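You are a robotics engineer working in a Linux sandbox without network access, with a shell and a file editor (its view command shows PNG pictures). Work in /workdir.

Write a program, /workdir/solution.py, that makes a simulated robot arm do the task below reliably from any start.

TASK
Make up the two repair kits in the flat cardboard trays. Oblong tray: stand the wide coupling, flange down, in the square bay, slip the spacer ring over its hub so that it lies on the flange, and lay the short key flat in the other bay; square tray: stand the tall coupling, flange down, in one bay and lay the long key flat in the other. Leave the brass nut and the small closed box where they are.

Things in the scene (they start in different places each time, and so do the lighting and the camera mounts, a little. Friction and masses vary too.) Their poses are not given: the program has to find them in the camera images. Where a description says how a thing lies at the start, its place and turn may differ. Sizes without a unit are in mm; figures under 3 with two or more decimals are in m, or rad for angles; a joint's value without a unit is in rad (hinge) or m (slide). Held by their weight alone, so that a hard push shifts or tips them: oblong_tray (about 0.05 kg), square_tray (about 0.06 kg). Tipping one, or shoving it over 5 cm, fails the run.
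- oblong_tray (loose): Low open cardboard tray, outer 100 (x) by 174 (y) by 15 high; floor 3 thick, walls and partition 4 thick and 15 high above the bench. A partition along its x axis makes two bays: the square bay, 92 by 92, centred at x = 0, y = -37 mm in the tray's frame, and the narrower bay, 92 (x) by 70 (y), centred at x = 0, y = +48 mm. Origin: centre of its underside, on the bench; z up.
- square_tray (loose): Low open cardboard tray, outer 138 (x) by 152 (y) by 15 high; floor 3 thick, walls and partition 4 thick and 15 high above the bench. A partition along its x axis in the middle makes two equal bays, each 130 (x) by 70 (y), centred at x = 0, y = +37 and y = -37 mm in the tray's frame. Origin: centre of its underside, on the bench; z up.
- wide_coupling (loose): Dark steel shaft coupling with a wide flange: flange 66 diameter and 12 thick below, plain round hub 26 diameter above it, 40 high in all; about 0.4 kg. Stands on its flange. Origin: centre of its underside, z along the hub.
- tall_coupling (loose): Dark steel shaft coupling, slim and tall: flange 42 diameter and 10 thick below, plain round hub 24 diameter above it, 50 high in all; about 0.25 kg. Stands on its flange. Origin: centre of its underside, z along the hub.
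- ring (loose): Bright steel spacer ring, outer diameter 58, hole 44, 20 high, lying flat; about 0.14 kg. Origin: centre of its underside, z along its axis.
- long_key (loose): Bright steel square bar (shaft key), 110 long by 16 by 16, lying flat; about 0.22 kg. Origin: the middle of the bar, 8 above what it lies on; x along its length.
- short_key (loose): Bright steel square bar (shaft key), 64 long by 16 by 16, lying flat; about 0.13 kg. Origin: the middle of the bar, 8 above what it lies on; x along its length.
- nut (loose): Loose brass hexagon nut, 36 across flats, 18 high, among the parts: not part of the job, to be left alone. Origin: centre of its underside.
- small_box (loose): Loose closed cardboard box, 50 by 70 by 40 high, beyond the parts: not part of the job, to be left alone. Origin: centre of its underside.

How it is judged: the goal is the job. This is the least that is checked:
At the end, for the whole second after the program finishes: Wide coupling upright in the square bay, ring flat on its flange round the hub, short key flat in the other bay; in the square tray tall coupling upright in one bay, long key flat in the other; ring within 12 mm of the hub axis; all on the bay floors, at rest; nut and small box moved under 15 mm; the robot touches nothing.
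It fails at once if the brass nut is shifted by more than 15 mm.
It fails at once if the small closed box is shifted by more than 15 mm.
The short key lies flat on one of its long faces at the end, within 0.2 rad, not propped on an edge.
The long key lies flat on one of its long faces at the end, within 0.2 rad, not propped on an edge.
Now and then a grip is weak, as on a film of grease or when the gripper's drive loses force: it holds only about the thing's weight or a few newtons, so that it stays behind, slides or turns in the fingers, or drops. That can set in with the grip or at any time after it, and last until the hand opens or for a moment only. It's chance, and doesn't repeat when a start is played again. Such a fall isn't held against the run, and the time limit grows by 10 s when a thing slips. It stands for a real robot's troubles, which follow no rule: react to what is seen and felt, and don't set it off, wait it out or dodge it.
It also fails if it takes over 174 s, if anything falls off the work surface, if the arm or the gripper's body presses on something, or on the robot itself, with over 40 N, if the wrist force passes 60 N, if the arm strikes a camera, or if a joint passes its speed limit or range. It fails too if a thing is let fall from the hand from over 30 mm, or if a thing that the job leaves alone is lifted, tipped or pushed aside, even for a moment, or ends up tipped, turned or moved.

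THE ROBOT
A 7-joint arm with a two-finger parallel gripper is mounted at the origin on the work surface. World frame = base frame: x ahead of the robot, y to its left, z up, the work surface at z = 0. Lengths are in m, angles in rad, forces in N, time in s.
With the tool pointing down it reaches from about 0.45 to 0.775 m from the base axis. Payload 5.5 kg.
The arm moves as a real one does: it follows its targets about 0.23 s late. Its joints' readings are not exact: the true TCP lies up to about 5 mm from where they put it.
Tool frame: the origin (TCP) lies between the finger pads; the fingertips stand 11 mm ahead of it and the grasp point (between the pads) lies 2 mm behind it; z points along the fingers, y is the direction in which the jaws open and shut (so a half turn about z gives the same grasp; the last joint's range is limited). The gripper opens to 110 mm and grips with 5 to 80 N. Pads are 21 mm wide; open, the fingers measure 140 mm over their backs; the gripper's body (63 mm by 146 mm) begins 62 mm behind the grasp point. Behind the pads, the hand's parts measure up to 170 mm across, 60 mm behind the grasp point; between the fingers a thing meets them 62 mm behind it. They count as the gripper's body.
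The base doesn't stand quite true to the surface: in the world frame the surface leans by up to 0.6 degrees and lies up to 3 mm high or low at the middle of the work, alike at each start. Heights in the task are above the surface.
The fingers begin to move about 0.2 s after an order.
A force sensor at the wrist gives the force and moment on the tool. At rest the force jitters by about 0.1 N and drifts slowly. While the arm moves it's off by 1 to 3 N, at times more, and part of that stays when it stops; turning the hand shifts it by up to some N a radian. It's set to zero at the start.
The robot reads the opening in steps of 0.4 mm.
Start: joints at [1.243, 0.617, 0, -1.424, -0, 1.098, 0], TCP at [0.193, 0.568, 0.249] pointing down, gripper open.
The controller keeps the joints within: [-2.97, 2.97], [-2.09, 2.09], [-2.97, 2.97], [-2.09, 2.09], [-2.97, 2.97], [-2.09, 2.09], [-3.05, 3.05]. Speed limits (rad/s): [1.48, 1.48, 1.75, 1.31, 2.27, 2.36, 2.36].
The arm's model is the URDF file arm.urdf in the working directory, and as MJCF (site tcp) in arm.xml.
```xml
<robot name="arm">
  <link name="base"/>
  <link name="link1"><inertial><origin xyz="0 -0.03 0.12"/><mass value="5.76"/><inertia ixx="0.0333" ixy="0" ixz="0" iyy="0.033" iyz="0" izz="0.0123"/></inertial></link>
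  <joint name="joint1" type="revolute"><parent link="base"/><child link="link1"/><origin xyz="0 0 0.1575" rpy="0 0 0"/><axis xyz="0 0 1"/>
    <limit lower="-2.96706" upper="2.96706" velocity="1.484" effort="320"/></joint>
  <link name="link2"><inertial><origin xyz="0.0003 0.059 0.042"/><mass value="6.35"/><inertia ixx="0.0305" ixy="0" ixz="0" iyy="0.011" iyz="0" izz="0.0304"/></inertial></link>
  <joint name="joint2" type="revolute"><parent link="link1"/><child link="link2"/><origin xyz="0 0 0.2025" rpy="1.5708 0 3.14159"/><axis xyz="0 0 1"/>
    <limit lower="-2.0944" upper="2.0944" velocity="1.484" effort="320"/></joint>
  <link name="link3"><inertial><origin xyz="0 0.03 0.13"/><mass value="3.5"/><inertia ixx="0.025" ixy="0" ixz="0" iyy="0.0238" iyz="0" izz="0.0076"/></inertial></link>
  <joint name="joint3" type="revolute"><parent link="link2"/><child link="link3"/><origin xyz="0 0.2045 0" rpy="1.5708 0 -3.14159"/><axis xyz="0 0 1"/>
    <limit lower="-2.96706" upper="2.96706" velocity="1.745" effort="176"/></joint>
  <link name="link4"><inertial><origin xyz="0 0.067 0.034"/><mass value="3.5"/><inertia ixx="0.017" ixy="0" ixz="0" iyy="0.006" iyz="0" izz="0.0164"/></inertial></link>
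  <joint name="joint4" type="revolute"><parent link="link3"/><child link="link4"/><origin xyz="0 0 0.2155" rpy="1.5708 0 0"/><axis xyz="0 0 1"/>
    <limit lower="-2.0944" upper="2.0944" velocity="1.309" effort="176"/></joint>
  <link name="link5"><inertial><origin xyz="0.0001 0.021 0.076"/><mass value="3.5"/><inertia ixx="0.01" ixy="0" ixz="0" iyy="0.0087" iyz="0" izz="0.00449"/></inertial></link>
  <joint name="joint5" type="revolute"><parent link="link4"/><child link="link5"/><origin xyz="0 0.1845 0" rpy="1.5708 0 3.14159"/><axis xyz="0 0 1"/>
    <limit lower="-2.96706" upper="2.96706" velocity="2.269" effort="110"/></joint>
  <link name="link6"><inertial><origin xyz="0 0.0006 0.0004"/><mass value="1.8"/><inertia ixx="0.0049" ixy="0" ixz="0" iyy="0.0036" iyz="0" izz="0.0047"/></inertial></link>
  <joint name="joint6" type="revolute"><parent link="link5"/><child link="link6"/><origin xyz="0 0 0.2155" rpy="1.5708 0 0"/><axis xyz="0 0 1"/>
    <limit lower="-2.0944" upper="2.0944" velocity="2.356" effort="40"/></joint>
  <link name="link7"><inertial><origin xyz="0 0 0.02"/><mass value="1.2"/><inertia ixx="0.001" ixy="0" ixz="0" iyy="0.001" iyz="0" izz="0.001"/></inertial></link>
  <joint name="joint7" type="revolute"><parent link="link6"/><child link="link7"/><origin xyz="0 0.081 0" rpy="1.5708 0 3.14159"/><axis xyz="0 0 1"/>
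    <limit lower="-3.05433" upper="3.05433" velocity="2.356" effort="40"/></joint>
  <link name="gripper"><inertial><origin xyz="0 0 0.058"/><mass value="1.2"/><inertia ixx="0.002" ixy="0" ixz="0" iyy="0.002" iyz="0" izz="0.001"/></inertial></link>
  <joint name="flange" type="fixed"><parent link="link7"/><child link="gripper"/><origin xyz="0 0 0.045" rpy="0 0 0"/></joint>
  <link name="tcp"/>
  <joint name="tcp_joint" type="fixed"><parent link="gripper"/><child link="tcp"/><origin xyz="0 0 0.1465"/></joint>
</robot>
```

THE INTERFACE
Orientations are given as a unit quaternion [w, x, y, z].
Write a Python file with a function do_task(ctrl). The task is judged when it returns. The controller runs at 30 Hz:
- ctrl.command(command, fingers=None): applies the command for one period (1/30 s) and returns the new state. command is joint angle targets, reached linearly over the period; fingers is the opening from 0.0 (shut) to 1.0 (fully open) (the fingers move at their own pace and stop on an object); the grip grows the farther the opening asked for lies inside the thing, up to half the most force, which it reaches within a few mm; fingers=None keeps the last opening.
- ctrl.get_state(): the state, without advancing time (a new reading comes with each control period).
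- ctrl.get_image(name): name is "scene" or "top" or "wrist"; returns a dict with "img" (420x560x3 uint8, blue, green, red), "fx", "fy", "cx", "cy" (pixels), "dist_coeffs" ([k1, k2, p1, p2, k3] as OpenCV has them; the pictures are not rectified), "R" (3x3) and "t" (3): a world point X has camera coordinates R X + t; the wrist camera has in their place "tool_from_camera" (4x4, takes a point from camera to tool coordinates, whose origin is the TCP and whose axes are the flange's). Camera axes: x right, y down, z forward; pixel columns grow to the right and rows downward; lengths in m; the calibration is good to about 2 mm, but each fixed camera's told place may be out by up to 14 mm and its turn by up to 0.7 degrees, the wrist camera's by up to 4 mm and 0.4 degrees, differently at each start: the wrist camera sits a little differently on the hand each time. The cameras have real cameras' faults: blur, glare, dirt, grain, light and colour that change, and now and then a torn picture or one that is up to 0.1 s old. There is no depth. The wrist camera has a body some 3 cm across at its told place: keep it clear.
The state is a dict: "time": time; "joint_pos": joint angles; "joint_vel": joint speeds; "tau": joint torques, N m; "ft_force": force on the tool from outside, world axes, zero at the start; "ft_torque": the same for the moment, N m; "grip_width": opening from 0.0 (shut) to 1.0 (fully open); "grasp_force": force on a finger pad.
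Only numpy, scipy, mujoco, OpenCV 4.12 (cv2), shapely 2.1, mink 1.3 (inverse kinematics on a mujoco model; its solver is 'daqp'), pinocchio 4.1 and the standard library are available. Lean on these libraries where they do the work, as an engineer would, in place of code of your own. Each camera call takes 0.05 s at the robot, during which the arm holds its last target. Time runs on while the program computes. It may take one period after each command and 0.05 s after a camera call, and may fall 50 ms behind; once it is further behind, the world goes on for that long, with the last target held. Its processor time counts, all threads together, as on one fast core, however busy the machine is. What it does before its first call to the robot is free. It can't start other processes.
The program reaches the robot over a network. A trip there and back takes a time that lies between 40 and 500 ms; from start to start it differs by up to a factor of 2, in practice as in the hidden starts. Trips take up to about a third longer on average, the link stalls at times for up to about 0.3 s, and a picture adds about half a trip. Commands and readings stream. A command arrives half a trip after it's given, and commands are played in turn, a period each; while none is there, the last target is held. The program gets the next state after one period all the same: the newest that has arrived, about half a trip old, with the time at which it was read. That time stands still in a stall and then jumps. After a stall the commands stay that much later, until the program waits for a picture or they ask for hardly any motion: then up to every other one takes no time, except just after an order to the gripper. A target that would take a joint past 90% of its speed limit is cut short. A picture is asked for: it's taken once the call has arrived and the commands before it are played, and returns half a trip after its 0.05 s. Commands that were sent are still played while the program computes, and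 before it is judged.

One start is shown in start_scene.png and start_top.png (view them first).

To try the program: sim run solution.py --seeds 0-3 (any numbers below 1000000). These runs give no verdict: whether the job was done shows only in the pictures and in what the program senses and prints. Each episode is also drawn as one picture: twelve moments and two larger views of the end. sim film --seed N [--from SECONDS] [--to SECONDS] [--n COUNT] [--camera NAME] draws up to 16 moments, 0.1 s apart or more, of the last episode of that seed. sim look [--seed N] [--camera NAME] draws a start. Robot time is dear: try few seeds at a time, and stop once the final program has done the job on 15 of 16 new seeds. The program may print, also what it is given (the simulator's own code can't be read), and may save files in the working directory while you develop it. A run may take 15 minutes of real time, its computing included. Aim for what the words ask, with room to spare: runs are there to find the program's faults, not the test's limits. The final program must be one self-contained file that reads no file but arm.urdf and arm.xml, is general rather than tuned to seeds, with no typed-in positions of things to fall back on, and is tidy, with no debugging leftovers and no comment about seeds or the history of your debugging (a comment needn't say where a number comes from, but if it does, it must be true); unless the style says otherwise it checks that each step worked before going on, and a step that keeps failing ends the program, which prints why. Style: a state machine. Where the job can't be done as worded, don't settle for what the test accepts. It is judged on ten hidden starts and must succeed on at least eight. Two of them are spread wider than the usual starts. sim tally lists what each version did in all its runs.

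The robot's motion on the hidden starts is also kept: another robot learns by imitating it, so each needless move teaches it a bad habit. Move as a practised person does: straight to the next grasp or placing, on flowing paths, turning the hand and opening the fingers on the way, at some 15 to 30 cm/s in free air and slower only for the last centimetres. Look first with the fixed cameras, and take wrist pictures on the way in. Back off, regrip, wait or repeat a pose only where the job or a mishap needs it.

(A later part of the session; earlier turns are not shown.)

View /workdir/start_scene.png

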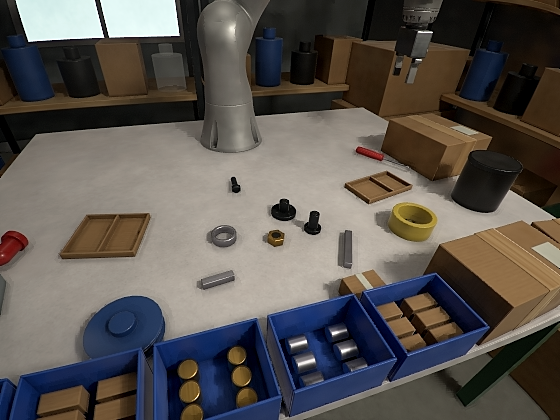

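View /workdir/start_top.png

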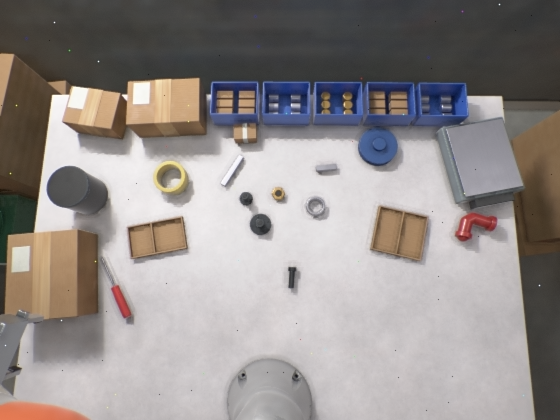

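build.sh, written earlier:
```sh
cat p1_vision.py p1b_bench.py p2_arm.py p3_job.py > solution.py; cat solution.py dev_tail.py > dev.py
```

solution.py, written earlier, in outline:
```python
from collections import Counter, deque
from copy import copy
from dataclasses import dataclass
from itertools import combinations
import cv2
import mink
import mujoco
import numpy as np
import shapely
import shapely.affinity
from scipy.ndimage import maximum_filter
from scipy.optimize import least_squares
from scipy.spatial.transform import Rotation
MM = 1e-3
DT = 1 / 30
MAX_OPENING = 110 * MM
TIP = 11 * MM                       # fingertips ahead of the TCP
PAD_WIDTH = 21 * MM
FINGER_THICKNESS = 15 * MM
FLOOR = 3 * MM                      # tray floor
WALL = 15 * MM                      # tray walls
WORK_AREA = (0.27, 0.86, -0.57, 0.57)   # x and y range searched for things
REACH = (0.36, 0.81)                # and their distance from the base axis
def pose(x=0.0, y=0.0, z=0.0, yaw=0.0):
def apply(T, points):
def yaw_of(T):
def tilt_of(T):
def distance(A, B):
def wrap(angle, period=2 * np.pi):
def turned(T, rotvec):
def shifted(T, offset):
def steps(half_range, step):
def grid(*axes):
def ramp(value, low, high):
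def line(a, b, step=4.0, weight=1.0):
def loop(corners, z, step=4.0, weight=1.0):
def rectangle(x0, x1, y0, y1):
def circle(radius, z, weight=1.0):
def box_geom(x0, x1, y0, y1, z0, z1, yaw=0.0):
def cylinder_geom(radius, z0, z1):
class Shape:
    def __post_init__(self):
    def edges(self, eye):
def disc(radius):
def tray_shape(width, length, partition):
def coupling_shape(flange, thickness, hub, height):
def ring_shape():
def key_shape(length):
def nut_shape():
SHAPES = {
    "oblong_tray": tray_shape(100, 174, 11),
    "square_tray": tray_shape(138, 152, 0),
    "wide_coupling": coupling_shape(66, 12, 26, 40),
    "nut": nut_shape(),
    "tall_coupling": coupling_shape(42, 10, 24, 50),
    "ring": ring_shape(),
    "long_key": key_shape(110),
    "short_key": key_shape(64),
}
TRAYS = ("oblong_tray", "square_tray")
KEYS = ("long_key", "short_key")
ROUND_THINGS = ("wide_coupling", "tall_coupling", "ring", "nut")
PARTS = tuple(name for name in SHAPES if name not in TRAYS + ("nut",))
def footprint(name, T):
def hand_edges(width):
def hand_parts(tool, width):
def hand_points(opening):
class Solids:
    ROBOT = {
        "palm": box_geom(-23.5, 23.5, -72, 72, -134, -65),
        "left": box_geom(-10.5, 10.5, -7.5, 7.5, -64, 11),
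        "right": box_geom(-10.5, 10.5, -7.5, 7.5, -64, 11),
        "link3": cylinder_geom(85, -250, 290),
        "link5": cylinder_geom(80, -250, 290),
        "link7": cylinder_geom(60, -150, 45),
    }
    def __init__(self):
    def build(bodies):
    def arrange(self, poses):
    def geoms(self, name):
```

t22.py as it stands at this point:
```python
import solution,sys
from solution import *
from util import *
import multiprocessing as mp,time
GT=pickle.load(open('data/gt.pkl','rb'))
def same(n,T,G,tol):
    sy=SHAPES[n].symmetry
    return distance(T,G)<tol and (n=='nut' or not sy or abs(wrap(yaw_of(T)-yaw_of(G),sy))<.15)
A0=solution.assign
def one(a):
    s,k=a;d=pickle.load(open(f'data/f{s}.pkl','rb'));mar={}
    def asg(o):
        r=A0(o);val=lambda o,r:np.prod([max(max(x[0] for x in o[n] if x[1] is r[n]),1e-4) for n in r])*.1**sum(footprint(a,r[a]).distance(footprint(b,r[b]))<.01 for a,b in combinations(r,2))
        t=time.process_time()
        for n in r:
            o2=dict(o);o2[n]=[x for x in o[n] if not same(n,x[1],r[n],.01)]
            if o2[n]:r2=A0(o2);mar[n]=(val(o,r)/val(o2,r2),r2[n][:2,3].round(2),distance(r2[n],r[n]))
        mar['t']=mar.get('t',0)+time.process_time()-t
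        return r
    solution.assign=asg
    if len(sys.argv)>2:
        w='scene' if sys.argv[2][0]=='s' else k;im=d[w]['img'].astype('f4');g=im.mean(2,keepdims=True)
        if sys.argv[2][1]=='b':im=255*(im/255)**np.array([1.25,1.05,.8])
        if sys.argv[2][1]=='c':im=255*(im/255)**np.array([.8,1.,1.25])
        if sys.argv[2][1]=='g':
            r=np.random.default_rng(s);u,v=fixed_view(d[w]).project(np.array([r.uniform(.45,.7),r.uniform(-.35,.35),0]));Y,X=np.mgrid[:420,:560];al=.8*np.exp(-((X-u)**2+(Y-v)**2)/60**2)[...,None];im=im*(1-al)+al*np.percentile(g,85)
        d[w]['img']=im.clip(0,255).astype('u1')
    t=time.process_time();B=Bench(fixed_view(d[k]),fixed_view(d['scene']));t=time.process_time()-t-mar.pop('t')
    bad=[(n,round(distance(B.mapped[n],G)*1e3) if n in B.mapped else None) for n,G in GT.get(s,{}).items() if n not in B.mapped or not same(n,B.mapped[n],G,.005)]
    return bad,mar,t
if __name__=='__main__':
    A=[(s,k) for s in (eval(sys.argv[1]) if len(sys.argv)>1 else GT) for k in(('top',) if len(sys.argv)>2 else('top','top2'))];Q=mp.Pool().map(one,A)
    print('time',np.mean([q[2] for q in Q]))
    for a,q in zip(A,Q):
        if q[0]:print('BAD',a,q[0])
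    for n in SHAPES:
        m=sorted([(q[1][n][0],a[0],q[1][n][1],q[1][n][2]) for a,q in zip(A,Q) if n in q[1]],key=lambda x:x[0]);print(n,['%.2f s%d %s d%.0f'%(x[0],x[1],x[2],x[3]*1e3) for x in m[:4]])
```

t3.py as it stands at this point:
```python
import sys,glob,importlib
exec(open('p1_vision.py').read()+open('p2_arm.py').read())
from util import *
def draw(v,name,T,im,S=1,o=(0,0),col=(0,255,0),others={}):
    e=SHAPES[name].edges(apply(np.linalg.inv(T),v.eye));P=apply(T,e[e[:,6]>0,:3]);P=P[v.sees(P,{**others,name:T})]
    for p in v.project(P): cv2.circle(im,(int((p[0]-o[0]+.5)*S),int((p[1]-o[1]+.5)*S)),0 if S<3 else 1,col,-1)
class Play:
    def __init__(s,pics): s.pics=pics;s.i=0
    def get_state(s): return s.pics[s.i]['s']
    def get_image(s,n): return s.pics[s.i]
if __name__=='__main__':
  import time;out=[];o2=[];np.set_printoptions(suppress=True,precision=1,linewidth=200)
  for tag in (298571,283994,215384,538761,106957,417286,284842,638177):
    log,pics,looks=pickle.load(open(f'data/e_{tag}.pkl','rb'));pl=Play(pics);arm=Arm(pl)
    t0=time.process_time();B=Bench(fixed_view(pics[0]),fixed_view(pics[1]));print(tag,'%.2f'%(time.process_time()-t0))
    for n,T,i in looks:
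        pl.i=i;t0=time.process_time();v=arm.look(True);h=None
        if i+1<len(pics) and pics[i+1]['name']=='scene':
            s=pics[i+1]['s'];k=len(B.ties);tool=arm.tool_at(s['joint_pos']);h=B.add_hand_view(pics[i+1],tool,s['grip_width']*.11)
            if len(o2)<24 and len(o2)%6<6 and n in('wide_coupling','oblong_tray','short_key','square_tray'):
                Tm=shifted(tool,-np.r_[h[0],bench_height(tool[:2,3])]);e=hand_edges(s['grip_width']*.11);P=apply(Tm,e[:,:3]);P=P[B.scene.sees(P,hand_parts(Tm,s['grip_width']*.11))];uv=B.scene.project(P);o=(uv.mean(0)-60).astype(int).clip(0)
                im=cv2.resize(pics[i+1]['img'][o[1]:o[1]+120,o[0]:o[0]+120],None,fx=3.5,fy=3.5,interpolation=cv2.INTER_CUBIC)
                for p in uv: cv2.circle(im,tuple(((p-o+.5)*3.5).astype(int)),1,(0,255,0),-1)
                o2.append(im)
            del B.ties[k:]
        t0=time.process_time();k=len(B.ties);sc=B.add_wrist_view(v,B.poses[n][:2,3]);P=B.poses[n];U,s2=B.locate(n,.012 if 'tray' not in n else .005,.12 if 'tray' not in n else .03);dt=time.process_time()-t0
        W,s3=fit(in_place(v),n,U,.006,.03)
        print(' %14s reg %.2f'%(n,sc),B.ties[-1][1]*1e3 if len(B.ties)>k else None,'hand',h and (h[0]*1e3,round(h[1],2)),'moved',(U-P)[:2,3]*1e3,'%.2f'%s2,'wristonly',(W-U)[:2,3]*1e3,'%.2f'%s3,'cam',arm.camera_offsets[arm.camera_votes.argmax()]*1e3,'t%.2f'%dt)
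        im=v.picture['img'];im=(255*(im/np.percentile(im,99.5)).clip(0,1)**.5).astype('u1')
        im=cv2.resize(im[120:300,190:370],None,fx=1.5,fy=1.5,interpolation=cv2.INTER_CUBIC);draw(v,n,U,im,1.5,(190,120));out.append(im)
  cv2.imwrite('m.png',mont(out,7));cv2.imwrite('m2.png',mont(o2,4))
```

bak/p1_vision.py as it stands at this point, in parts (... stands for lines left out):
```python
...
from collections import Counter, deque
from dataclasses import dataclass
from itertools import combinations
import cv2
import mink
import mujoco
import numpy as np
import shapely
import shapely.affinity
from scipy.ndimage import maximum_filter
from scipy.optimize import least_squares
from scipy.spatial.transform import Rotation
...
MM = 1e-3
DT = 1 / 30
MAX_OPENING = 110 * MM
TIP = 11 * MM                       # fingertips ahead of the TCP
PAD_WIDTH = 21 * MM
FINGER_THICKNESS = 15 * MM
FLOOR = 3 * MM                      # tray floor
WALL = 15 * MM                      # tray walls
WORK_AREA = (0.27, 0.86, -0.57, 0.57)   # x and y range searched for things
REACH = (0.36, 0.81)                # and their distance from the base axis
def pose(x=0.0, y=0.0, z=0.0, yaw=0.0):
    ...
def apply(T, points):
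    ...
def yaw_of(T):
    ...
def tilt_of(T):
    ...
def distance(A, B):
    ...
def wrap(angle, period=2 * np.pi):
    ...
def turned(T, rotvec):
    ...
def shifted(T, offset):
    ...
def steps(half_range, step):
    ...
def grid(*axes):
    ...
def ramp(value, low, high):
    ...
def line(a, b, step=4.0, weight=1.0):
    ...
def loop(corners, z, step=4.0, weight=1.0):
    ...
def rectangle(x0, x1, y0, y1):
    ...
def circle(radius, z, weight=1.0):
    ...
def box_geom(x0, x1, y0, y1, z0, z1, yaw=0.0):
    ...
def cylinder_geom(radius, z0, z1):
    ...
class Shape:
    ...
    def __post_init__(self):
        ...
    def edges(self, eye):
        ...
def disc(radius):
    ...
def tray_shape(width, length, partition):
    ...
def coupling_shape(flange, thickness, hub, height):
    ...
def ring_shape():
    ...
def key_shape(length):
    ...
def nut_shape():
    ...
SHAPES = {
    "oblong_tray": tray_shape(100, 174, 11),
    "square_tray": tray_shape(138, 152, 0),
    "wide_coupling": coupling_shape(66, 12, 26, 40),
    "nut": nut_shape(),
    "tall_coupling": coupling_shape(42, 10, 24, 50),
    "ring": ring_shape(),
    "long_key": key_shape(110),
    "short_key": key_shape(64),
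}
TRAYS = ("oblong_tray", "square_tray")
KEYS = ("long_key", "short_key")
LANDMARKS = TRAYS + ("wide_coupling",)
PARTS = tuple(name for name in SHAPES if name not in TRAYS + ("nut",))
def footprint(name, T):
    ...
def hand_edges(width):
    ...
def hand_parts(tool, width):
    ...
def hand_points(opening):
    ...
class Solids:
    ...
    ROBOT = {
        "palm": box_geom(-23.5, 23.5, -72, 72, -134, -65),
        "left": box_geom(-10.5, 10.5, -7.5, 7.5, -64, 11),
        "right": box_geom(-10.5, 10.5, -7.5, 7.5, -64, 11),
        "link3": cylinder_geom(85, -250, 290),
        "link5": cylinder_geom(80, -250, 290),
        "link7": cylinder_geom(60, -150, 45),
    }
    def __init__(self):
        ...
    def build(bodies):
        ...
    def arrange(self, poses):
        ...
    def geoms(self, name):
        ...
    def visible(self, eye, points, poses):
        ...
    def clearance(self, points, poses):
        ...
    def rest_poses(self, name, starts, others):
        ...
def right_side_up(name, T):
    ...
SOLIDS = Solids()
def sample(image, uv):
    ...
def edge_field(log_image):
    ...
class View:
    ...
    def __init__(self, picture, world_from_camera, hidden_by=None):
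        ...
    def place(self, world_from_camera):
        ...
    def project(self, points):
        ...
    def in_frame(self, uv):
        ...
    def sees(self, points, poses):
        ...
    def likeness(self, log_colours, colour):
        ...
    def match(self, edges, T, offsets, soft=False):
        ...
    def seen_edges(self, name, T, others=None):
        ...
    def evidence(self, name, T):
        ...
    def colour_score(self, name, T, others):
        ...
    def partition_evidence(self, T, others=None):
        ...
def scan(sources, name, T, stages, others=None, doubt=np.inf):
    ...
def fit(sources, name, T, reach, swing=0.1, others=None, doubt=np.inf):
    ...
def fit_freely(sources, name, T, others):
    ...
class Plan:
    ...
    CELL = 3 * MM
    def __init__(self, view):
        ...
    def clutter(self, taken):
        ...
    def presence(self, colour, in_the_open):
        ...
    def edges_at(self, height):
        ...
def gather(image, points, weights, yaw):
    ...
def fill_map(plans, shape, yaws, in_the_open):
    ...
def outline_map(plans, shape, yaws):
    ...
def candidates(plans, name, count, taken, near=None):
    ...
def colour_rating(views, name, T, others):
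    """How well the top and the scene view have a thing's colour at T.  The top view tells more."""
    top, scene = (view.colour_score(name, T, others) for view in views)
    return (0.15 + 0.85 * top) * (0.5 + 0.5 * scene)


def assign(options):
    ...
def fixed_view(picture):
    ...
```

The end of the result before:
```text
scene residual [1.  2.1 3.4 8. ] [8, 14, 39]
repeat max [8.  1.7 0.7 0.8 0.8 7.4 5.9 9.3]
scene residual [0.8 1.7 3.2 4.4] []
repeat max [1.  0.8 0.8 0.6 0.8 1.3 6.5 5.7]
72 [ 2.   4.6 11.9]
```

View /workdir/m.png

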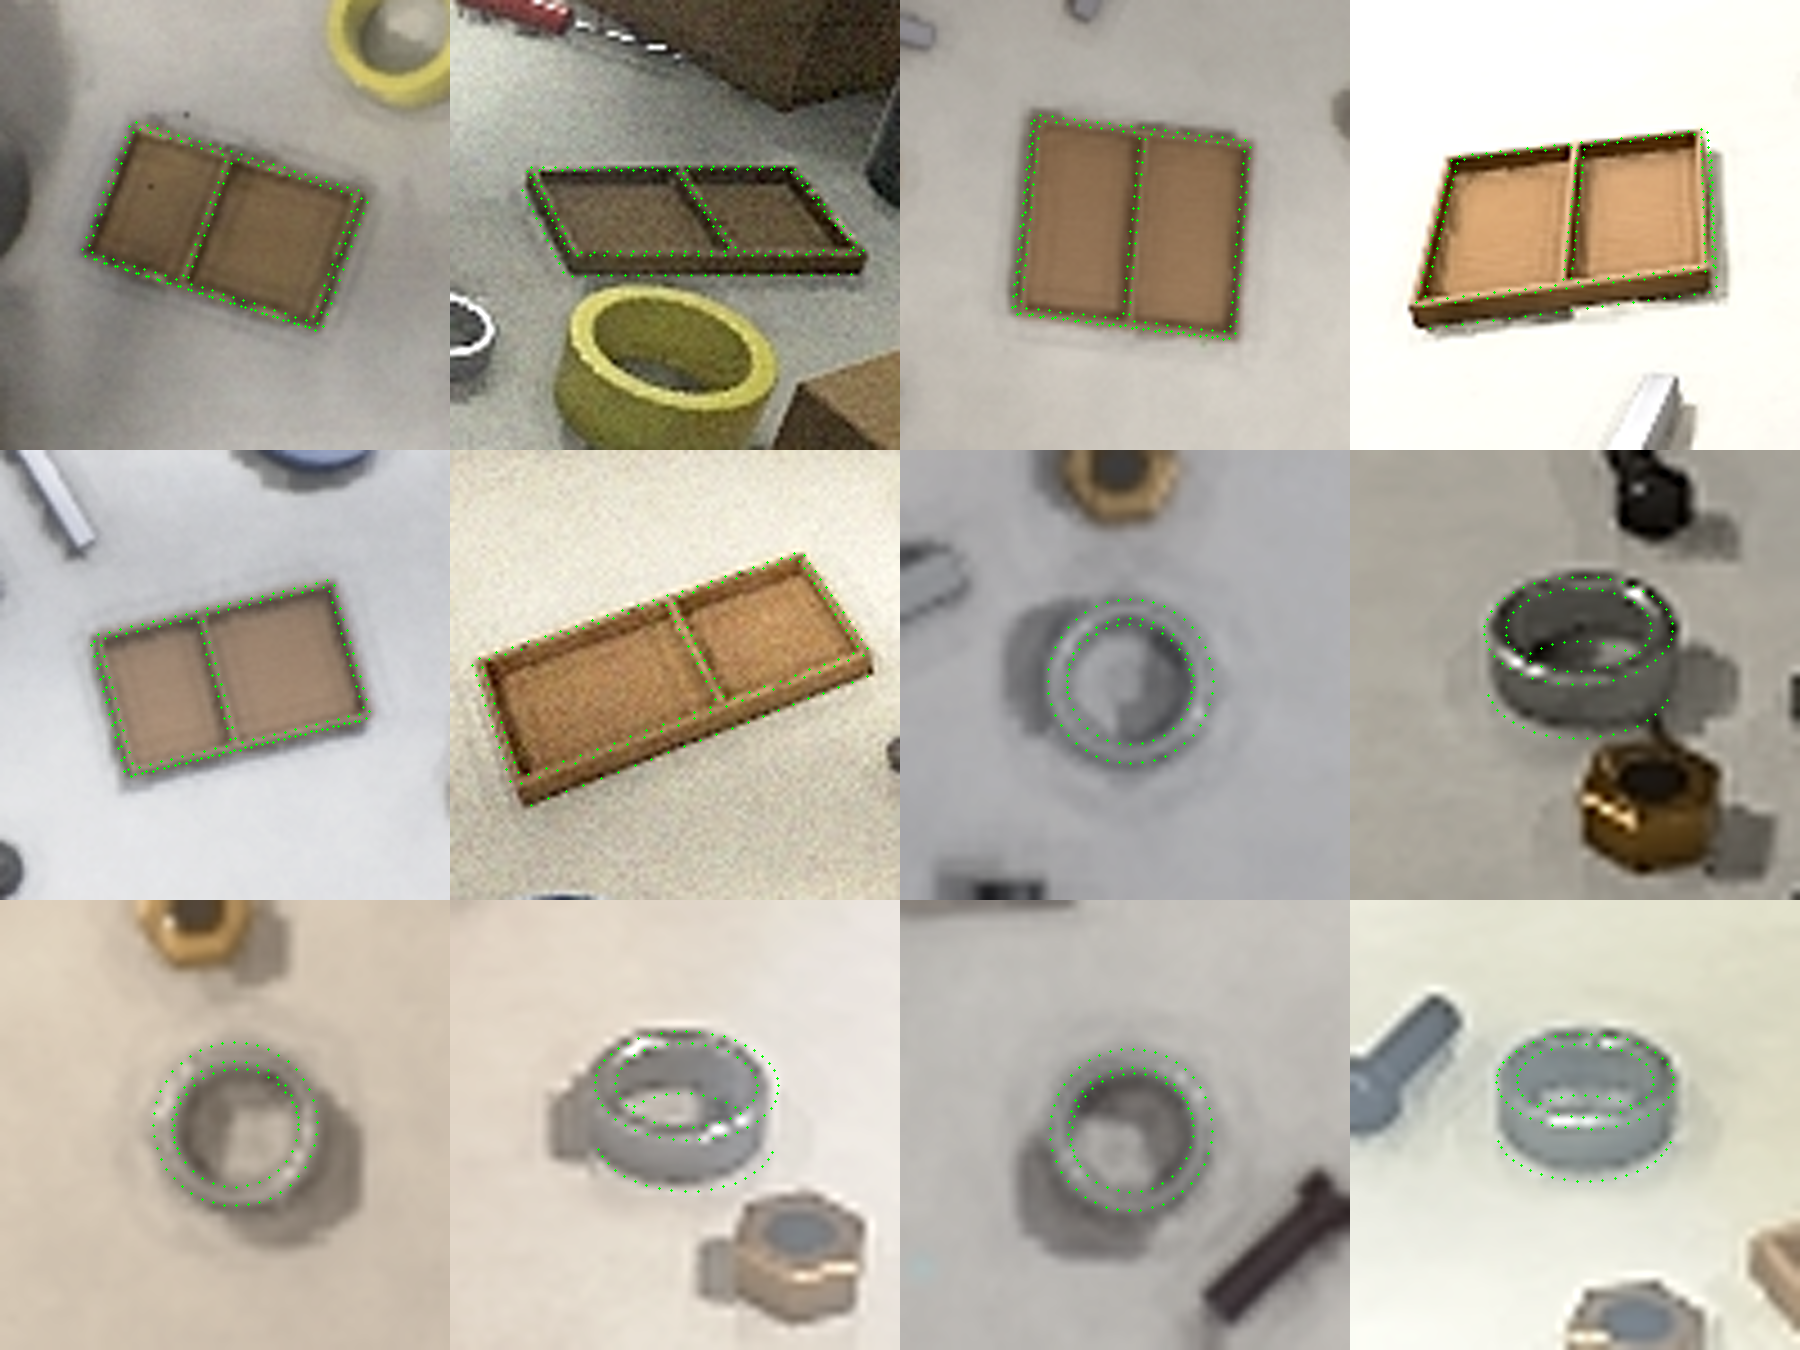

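```bash
cd /workdir && python - <<'E'
import pickle,multiprocessing as mp
from solution import *
def one(s):
    d=pickle.load(open(f'data/f{s}.pkl','rb'));return Bench(fixed_view(d['top']),fixed_view(d['scene'])).mapped
GT=pickle.load(open('data/gt.pkl','rb'));S=[*GT,109];N=dict(zip(S,mp.Pool().map(one,S)))
print([(s,n,round(distance(N[s][n],GT[s][n])*1e3)) for s in GT for n in SHAPES if distance(N[s][n],GT[s][n])>.007])
pickle.dump(N,open('data/gt.pkl','wb'))
E
sed -i 's/same(n,B.mapped\[n\],G,.005)/same(n,B.mapped[n],G,.010)/' t22.py; for m in sb tb sc tc sg tg; do echo == $m; python t22.py GT $m | grep BAD; done; cat t13.py | head -30
```

```text
[(20, 'ring', 9), (29, 'ring', 8), (32, 'square_tray', 8), (38, 'ring', 8), (50, 'square_tray', 8), (50, 'ring', 8)]
== sb
== tb
BAD (16, 'top') [('short_key', 11)]
== sc
== tc
BAD (16, 'top') [('short_key', 9)]
BAD (21, 'top') [('square_tray', 642), ('ring', 21), ('long_key', 39), ('short_key', 11)]
BAD (48, 'top') [('oblong_tray', 10)]
== sg
BAD (39, 'top') [('nut', 345)]
BAD (45, 'top') [('long_key', 316)]
== tg
BAD (22, 'top') [('tall_coupling', 322)]
BAD (26, 'top') [('wide_coupling', 331)]
BAD (27, 'top') [('tall_coupling', 297)]
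BAD (34, 'top') [('oblong_tray', 264), ('short_key', 12)]
BAD (38, 'top') [('short_key', 16)]
import sys,glob,time
from t3 import draw,Play
from solution import *
from util import *
np.set_printoptions(suppress=True,precision=1,linewidth=220)
out=[]
for f in sys.argv[1:]:
    log,pics,EV=pickle.load(open(f,'rb'));pl=Play(pics);arm=Arm(pl);B=Bench(fixed_view(pics[0]),fixed_view(pics[1]));prev=0
    for k,e in enumerate(EV):
        for i in range(prev,e[3]):
            p=pics[i]
            if p['name']!='wrist':continue
            pl.i=i;arm.history=deque([l['q'] for l in log[:p['i']]][::-1][:32],32);arm.joints=log[p['i']-1]['q'];v=arm.look({} if e[0]=='approach' else {e[1]:np.linalg.inv(e[5])})
            if e[0]=='carry':B.moved(e[1])
            B.add_wrist_view(v,arm.tool[:2,3])
        prev=e[3]
        if e[0]=='set_down' and e[1] in e[4]:B.moved(e[1],e[4][e[1]])
        if e[0]=='inspect':
            lost={}
            if EV[k-1][0]!='set_down' or e[1] not in EV[k-1][4]:
                lost={e[1]:arm.tool_at(log[EV[k-1][2]-1]['joint_pos'])@np.linalg.inv(EV[k-1][5])} if EV[k-1][5] is not None else {}
            arm.state=pics[e[3]-1]['s'];DBG=[];t0=time.process_time();miss=B.review(pics[e[3]-2:e[3]],arm.solids(),lost)
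            print(f,list(lost),miss,'%.1fs'%(time.process_time()-t0),[[('%.2f'%r,'t%.2f'%tilt_of(T),(T[:3,3]*1e3).round()) for r,T in d[:3]] for d in DBG])
            for n in lost:
              j=Job.__new__(Job);j.arm=arm;j.bench=B;j.part=n;j.key_side=1;t0=time.process_time();g=n in B.mapped and j.plan_grasp(B.poses()[n],arm.tool);print('   grasp',n,g and (g.hold[:3,3]*1e3,g.opening),round(time.process_time()-t0,2))
              if n in B.mapped:
                T=B.mapped[n];print('   ->',T[:3,3]*1e3,round(tilt_of(T),2))
                for v,_ in B.fixed_views[-2:]:
                    o=(v.project(T[:3,3])-35).astype(int);im=cv2.resize(v.picture['img'][o[1]:o[1]+70,o[0]:o[0]+70],(280,280),interpolation=cv2.INTER_CUBIC);draw(v,n,T,im,4,o);out.append(im)
cv2.imwrite('m2.png',mont(out,6))
```

```bash
cd /workdir && python - <<'E'
def sub(f,a,b):
    s=open(f).read();assert s.count(a)==1,(f,a,s.count(a));open(f,'w').write(s.replace(a,b))
sub('p1_vision.py','''colour at T.  The top view tells more."""
    top, scene = (view.colour_score(name, T, others) for view in views)
    return (0.15 + 0.85 * top) * (0.5 + 0.5 * scene)
''','''colour at T."""
    top, scene = (view.colour_score(name, T, others) for view in views)
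    if SHAPES[name].colour == "steel":      # always light from above, but at times dark from the side
        return (0.15 + 0.85 * top) * (0.5 + 0.5 * scene)
    return 0.1 + 0.9 * max(top, scene)      # glare may pale it in one view
''')
E
sh build.sh; python t22.py GT; python t22.py GT tg | grep BAD; python t13.py data/d_*.pkl data/r_538761.pkl
```

View /workdir/m2.png

```text
time 3.9641183871153842
oblong_tray ['6.02 s55 [0.48 0.48] d752', '6.24 s55 [0.48 0.48] d752', '7.23 s51 [0.63 0.38] d712', '7.25 s51 [0.63 0.38] d712']
square_tray ['1.73 s103 [0.52 0.32] d18', '1.76 s103 [0.52 0.32] d17', '1.90 s22 [0.48 0.28] d9', '1.93 s22 [0.48 0.28] d9']
wide_coupling ['14.57 s51 [ 0.37 -0.04] d205', '14.61 s51 [ 0.37 -0.04] d204', '14.80 s54 [ 0.37 -0.07] d318', '15.31 s54 [ 0.37 -0.07] d318']
nut ['16.80 s59 [ 0.64 -0.12] d153', '16.81 s59 [ 0.64 -0.12] d153']
tall_coupling ['5.84 s54 [ 0.37 -0.06] d130', '5.93 s27 [0.39 0.04] d297', '6.01 s54 [ 0.37 -0.06] d130', '6.16 s2 [ 0.6  -0.39] d422']
ring ['9.05 s21 [ 0.45 -0.02] d108', '9.07 s21 [ 0.45 -0.02] d108', '10.11 s42 [ 0.64 -0.13] d203', '11.09 s42 [ 0.64 -0.13] d204']
long_key ['2.18 s3 [0.49 0.01] d203', '2.28 s25 [ 0.64 -0.11] d342', '2.29 s16 [ 0.46 -0.14] d418', '2.33 s103 [0.74 0.12] d214']
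short_key ['2.06 s42 [ 0.75 -0.01] d159', '2.11 s42 [ 0.75 -0.01] d160', '2.18 s3 [ 0.71 -0.03] d234', '2.28 s25 [0.42 0.12] d334']
BAD (26, 'top') [('wide_coupling', 277), ('ring', 274)]
BAD (34, 'top') [('oblong_tray', 264), ('short_key', 12)]
BAD (38, 'top') [('short_key', 16)]
BAD (45, 'top') [('nut', 179)]
data/d_13.pkl ['tall_coupling'] [] 0.9s []
   grasp tall_coupling (array([-6.2,  0.6, 39. ]), 0.046) 0.02
   -> [639.  111.2  22.4] 1.79
data/d_13.pkl ['wide_coupling'] [] 1.0s []
   grasp wide_coupling (array([ 0.,  0., 30.]), 0.048) 0.0
   -> [ 518.4 -268.    14.9] 0.0
data/d_13.pkl ['short_key'] [] 1.1s []
   grasp short_key (array([ 0. ,  0. , 16.5]), 0.038) 0.01
   -> [ 567.2 -203.3   17.6] 0.29
data/d_13.pkl ['ring'] [] 0.8s []
   grasp ring (array([ 0. ,  0. , 17.5]), 0.08) 0.02
   -> [ 530.4 -303.7   28.9] 0.83
data/d_13.pkl ['tall_coupling'] [] 0.7s []
   grasp tall_coupling (array([-6.2,  0.1, 39. ]), 0.046) 0.01
   -> [640.5 112.3  22.4] 1.79
data/d_13.pkl ['long_key'] [] 0.8s []
   grasp long_key (array([24. ,  0. , 16.5]), 0.026000000000000002) 0.08
   -> [393.7 228.8   2.8] 0.0
data/d_20.pkl ['tall_coupling'] [] 0.9s []
   grasp tall_coupling (array([ 0.,  0., 34.]), 0.046) 0.01
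   -> [429.4  38.2  -0.1] 0.0
data/d_20.pkl ['wide_coupling'] [] 0.9s []
   grasp wide_coupling (array([ 0.,  0., 30.]), 0.048) 0.01
   -> [ 575.7 -278.9   11.9] 0.27
data/d_20.pkl ['long_key'] [] 0.8s []
   grasp long_key (array([ 0. ,  0. , 16.5]), 0.026000000000000002) 0.03
   -> [368.2 234.4   2.9] 0.0
data/d_20.pkl ['ring'] [] 0.9s []
   grasp ring (array([ 0.,  0., 22.]), 0.07400000000000001) 0.03
   -> [ 557.4 -282.3   12.3] 0.33
data/d_20.pkl ['ring'] [] 0.9s []
   grasp ring (array([ 0.,  0., 22.]), 0.08) 0.02
   -> [ 539.1 -280.    14. ] 0.34
data/d_7a.pkl ['tall_coupling'] [] 0.9s []
   grasp tall_coupling (array([-7.1,  1.9, 32.2]), 0.046) 0.11
   -> [543.8 321.   25.3] 1.79
data/d_7a.pkl ['tall_coupling'] [] 0.9s []
   grasp tall_coupling (array([-3.5, -1.2, 30.6]), 0.046) 0.06
   -> [545.7 320.1  25.3] 1.8
data/d_7a.pkl ['tall_coupling'] [] 0.9s []
   grasp tall_coupling (array([-3.6,  0.9, 30.6]), 0.046) 0.07
   -> [546.  320.   25.1] 1.79
data/d_7a.pkl ['tall_coupling'] [] 0.9s []
   grasp tall_coupling (array([-3.5, -1.2, 30.6]), 0.046) 0.06
   -> [545.7 320.1  25.3] 1.8
data/d_7b.pkl ['tall_coupling'] [] 0.8s []
   grasp tall_coupling (array([ 0.,  0., 34.]), 0.046) 0.01
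   -> [ 626.4 -196.    -0.1] 0.0
data/d_7b.pkl ['ring'] [] 0.8s []
   grasp ring (array([ 0. ,  0. , 17.5]), 0.08) 0.01
   -> [ 481.4 -314.2   14.8] 0.0
data/d_7b.pkl ['short_key'] [] 0.8s []
   grasp short_key (array([ 0. ,  0. , 16.5]), 0.038) 0.02
   -> [ 501.5 -213.4    2.9] 0.0
data/d_7b.pkl ['tall_coupling'] [] 0.9s []
   grasp tall_coupling (array([-3.5,  1.2, 30.6]), 0.046) 0.05
   -> [548.1 316.1  25.6] 1.79
data/d_7b.pkl ['tall_coupling'] [] 0.9s []
   grasp tall_coupling (array([-3.6,  0.9, 30.6]), 0.046) 0.04
   -> [548.1 316.3  25.6] 1.79
data/d_7b.pkl ['long_key'] [] 0.7s []
   grasp long_key None 0.14
   -> [545.4 342.8   2.9] 0.0
data/r_538761.pkl ['tall_coupling'] [] 0.9s []
   grasp tall_coupling (array([ 0.,  0., 34.]), 0.046) 0.0
   -> [439.    3.   -0.1] 0.0
data/r_538761.pkl ['wide_coupling'] [] 1.1s []
   grasp wide_coupling (array([ 0.,  0., 30.]), 0.048) 0.01
   -> [ 574.4 -278.    11.7] 0.27
data/r_538761.pkl ['long_key'] [] 0.7s []
   grasp long_key (array([ 0. ,  0. , 16.5]), 0.032) 0.02
   -> [364.2 263.   14.9] 0.01
data/r_538761.pkl ['long_key'] [] 0.7s []
   grasp long_key (array([ 0. ,  0. , 16.5]), 0.026000000000000002) 0.03
   -> [359.8 230.6   2.9] 0.0
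data/r_538761.pkl ['ring'] [] 0.9s []
   grasp ring (array([ 0.,  0., 22.]), 0.07400000000000001) 0.07
   -> [ 566.7 -278.    11.3] 0.29
data/r_538761.pkl ['short_key'] [] 0.7s []
   grasp short_key (array([ 0. ,  0. , 16.5]), 0.038) 0.01
   -> [ 571.4 -170.2   -0.1] 0.0
data/r_538761.pkl [] [] 0.3s []
```

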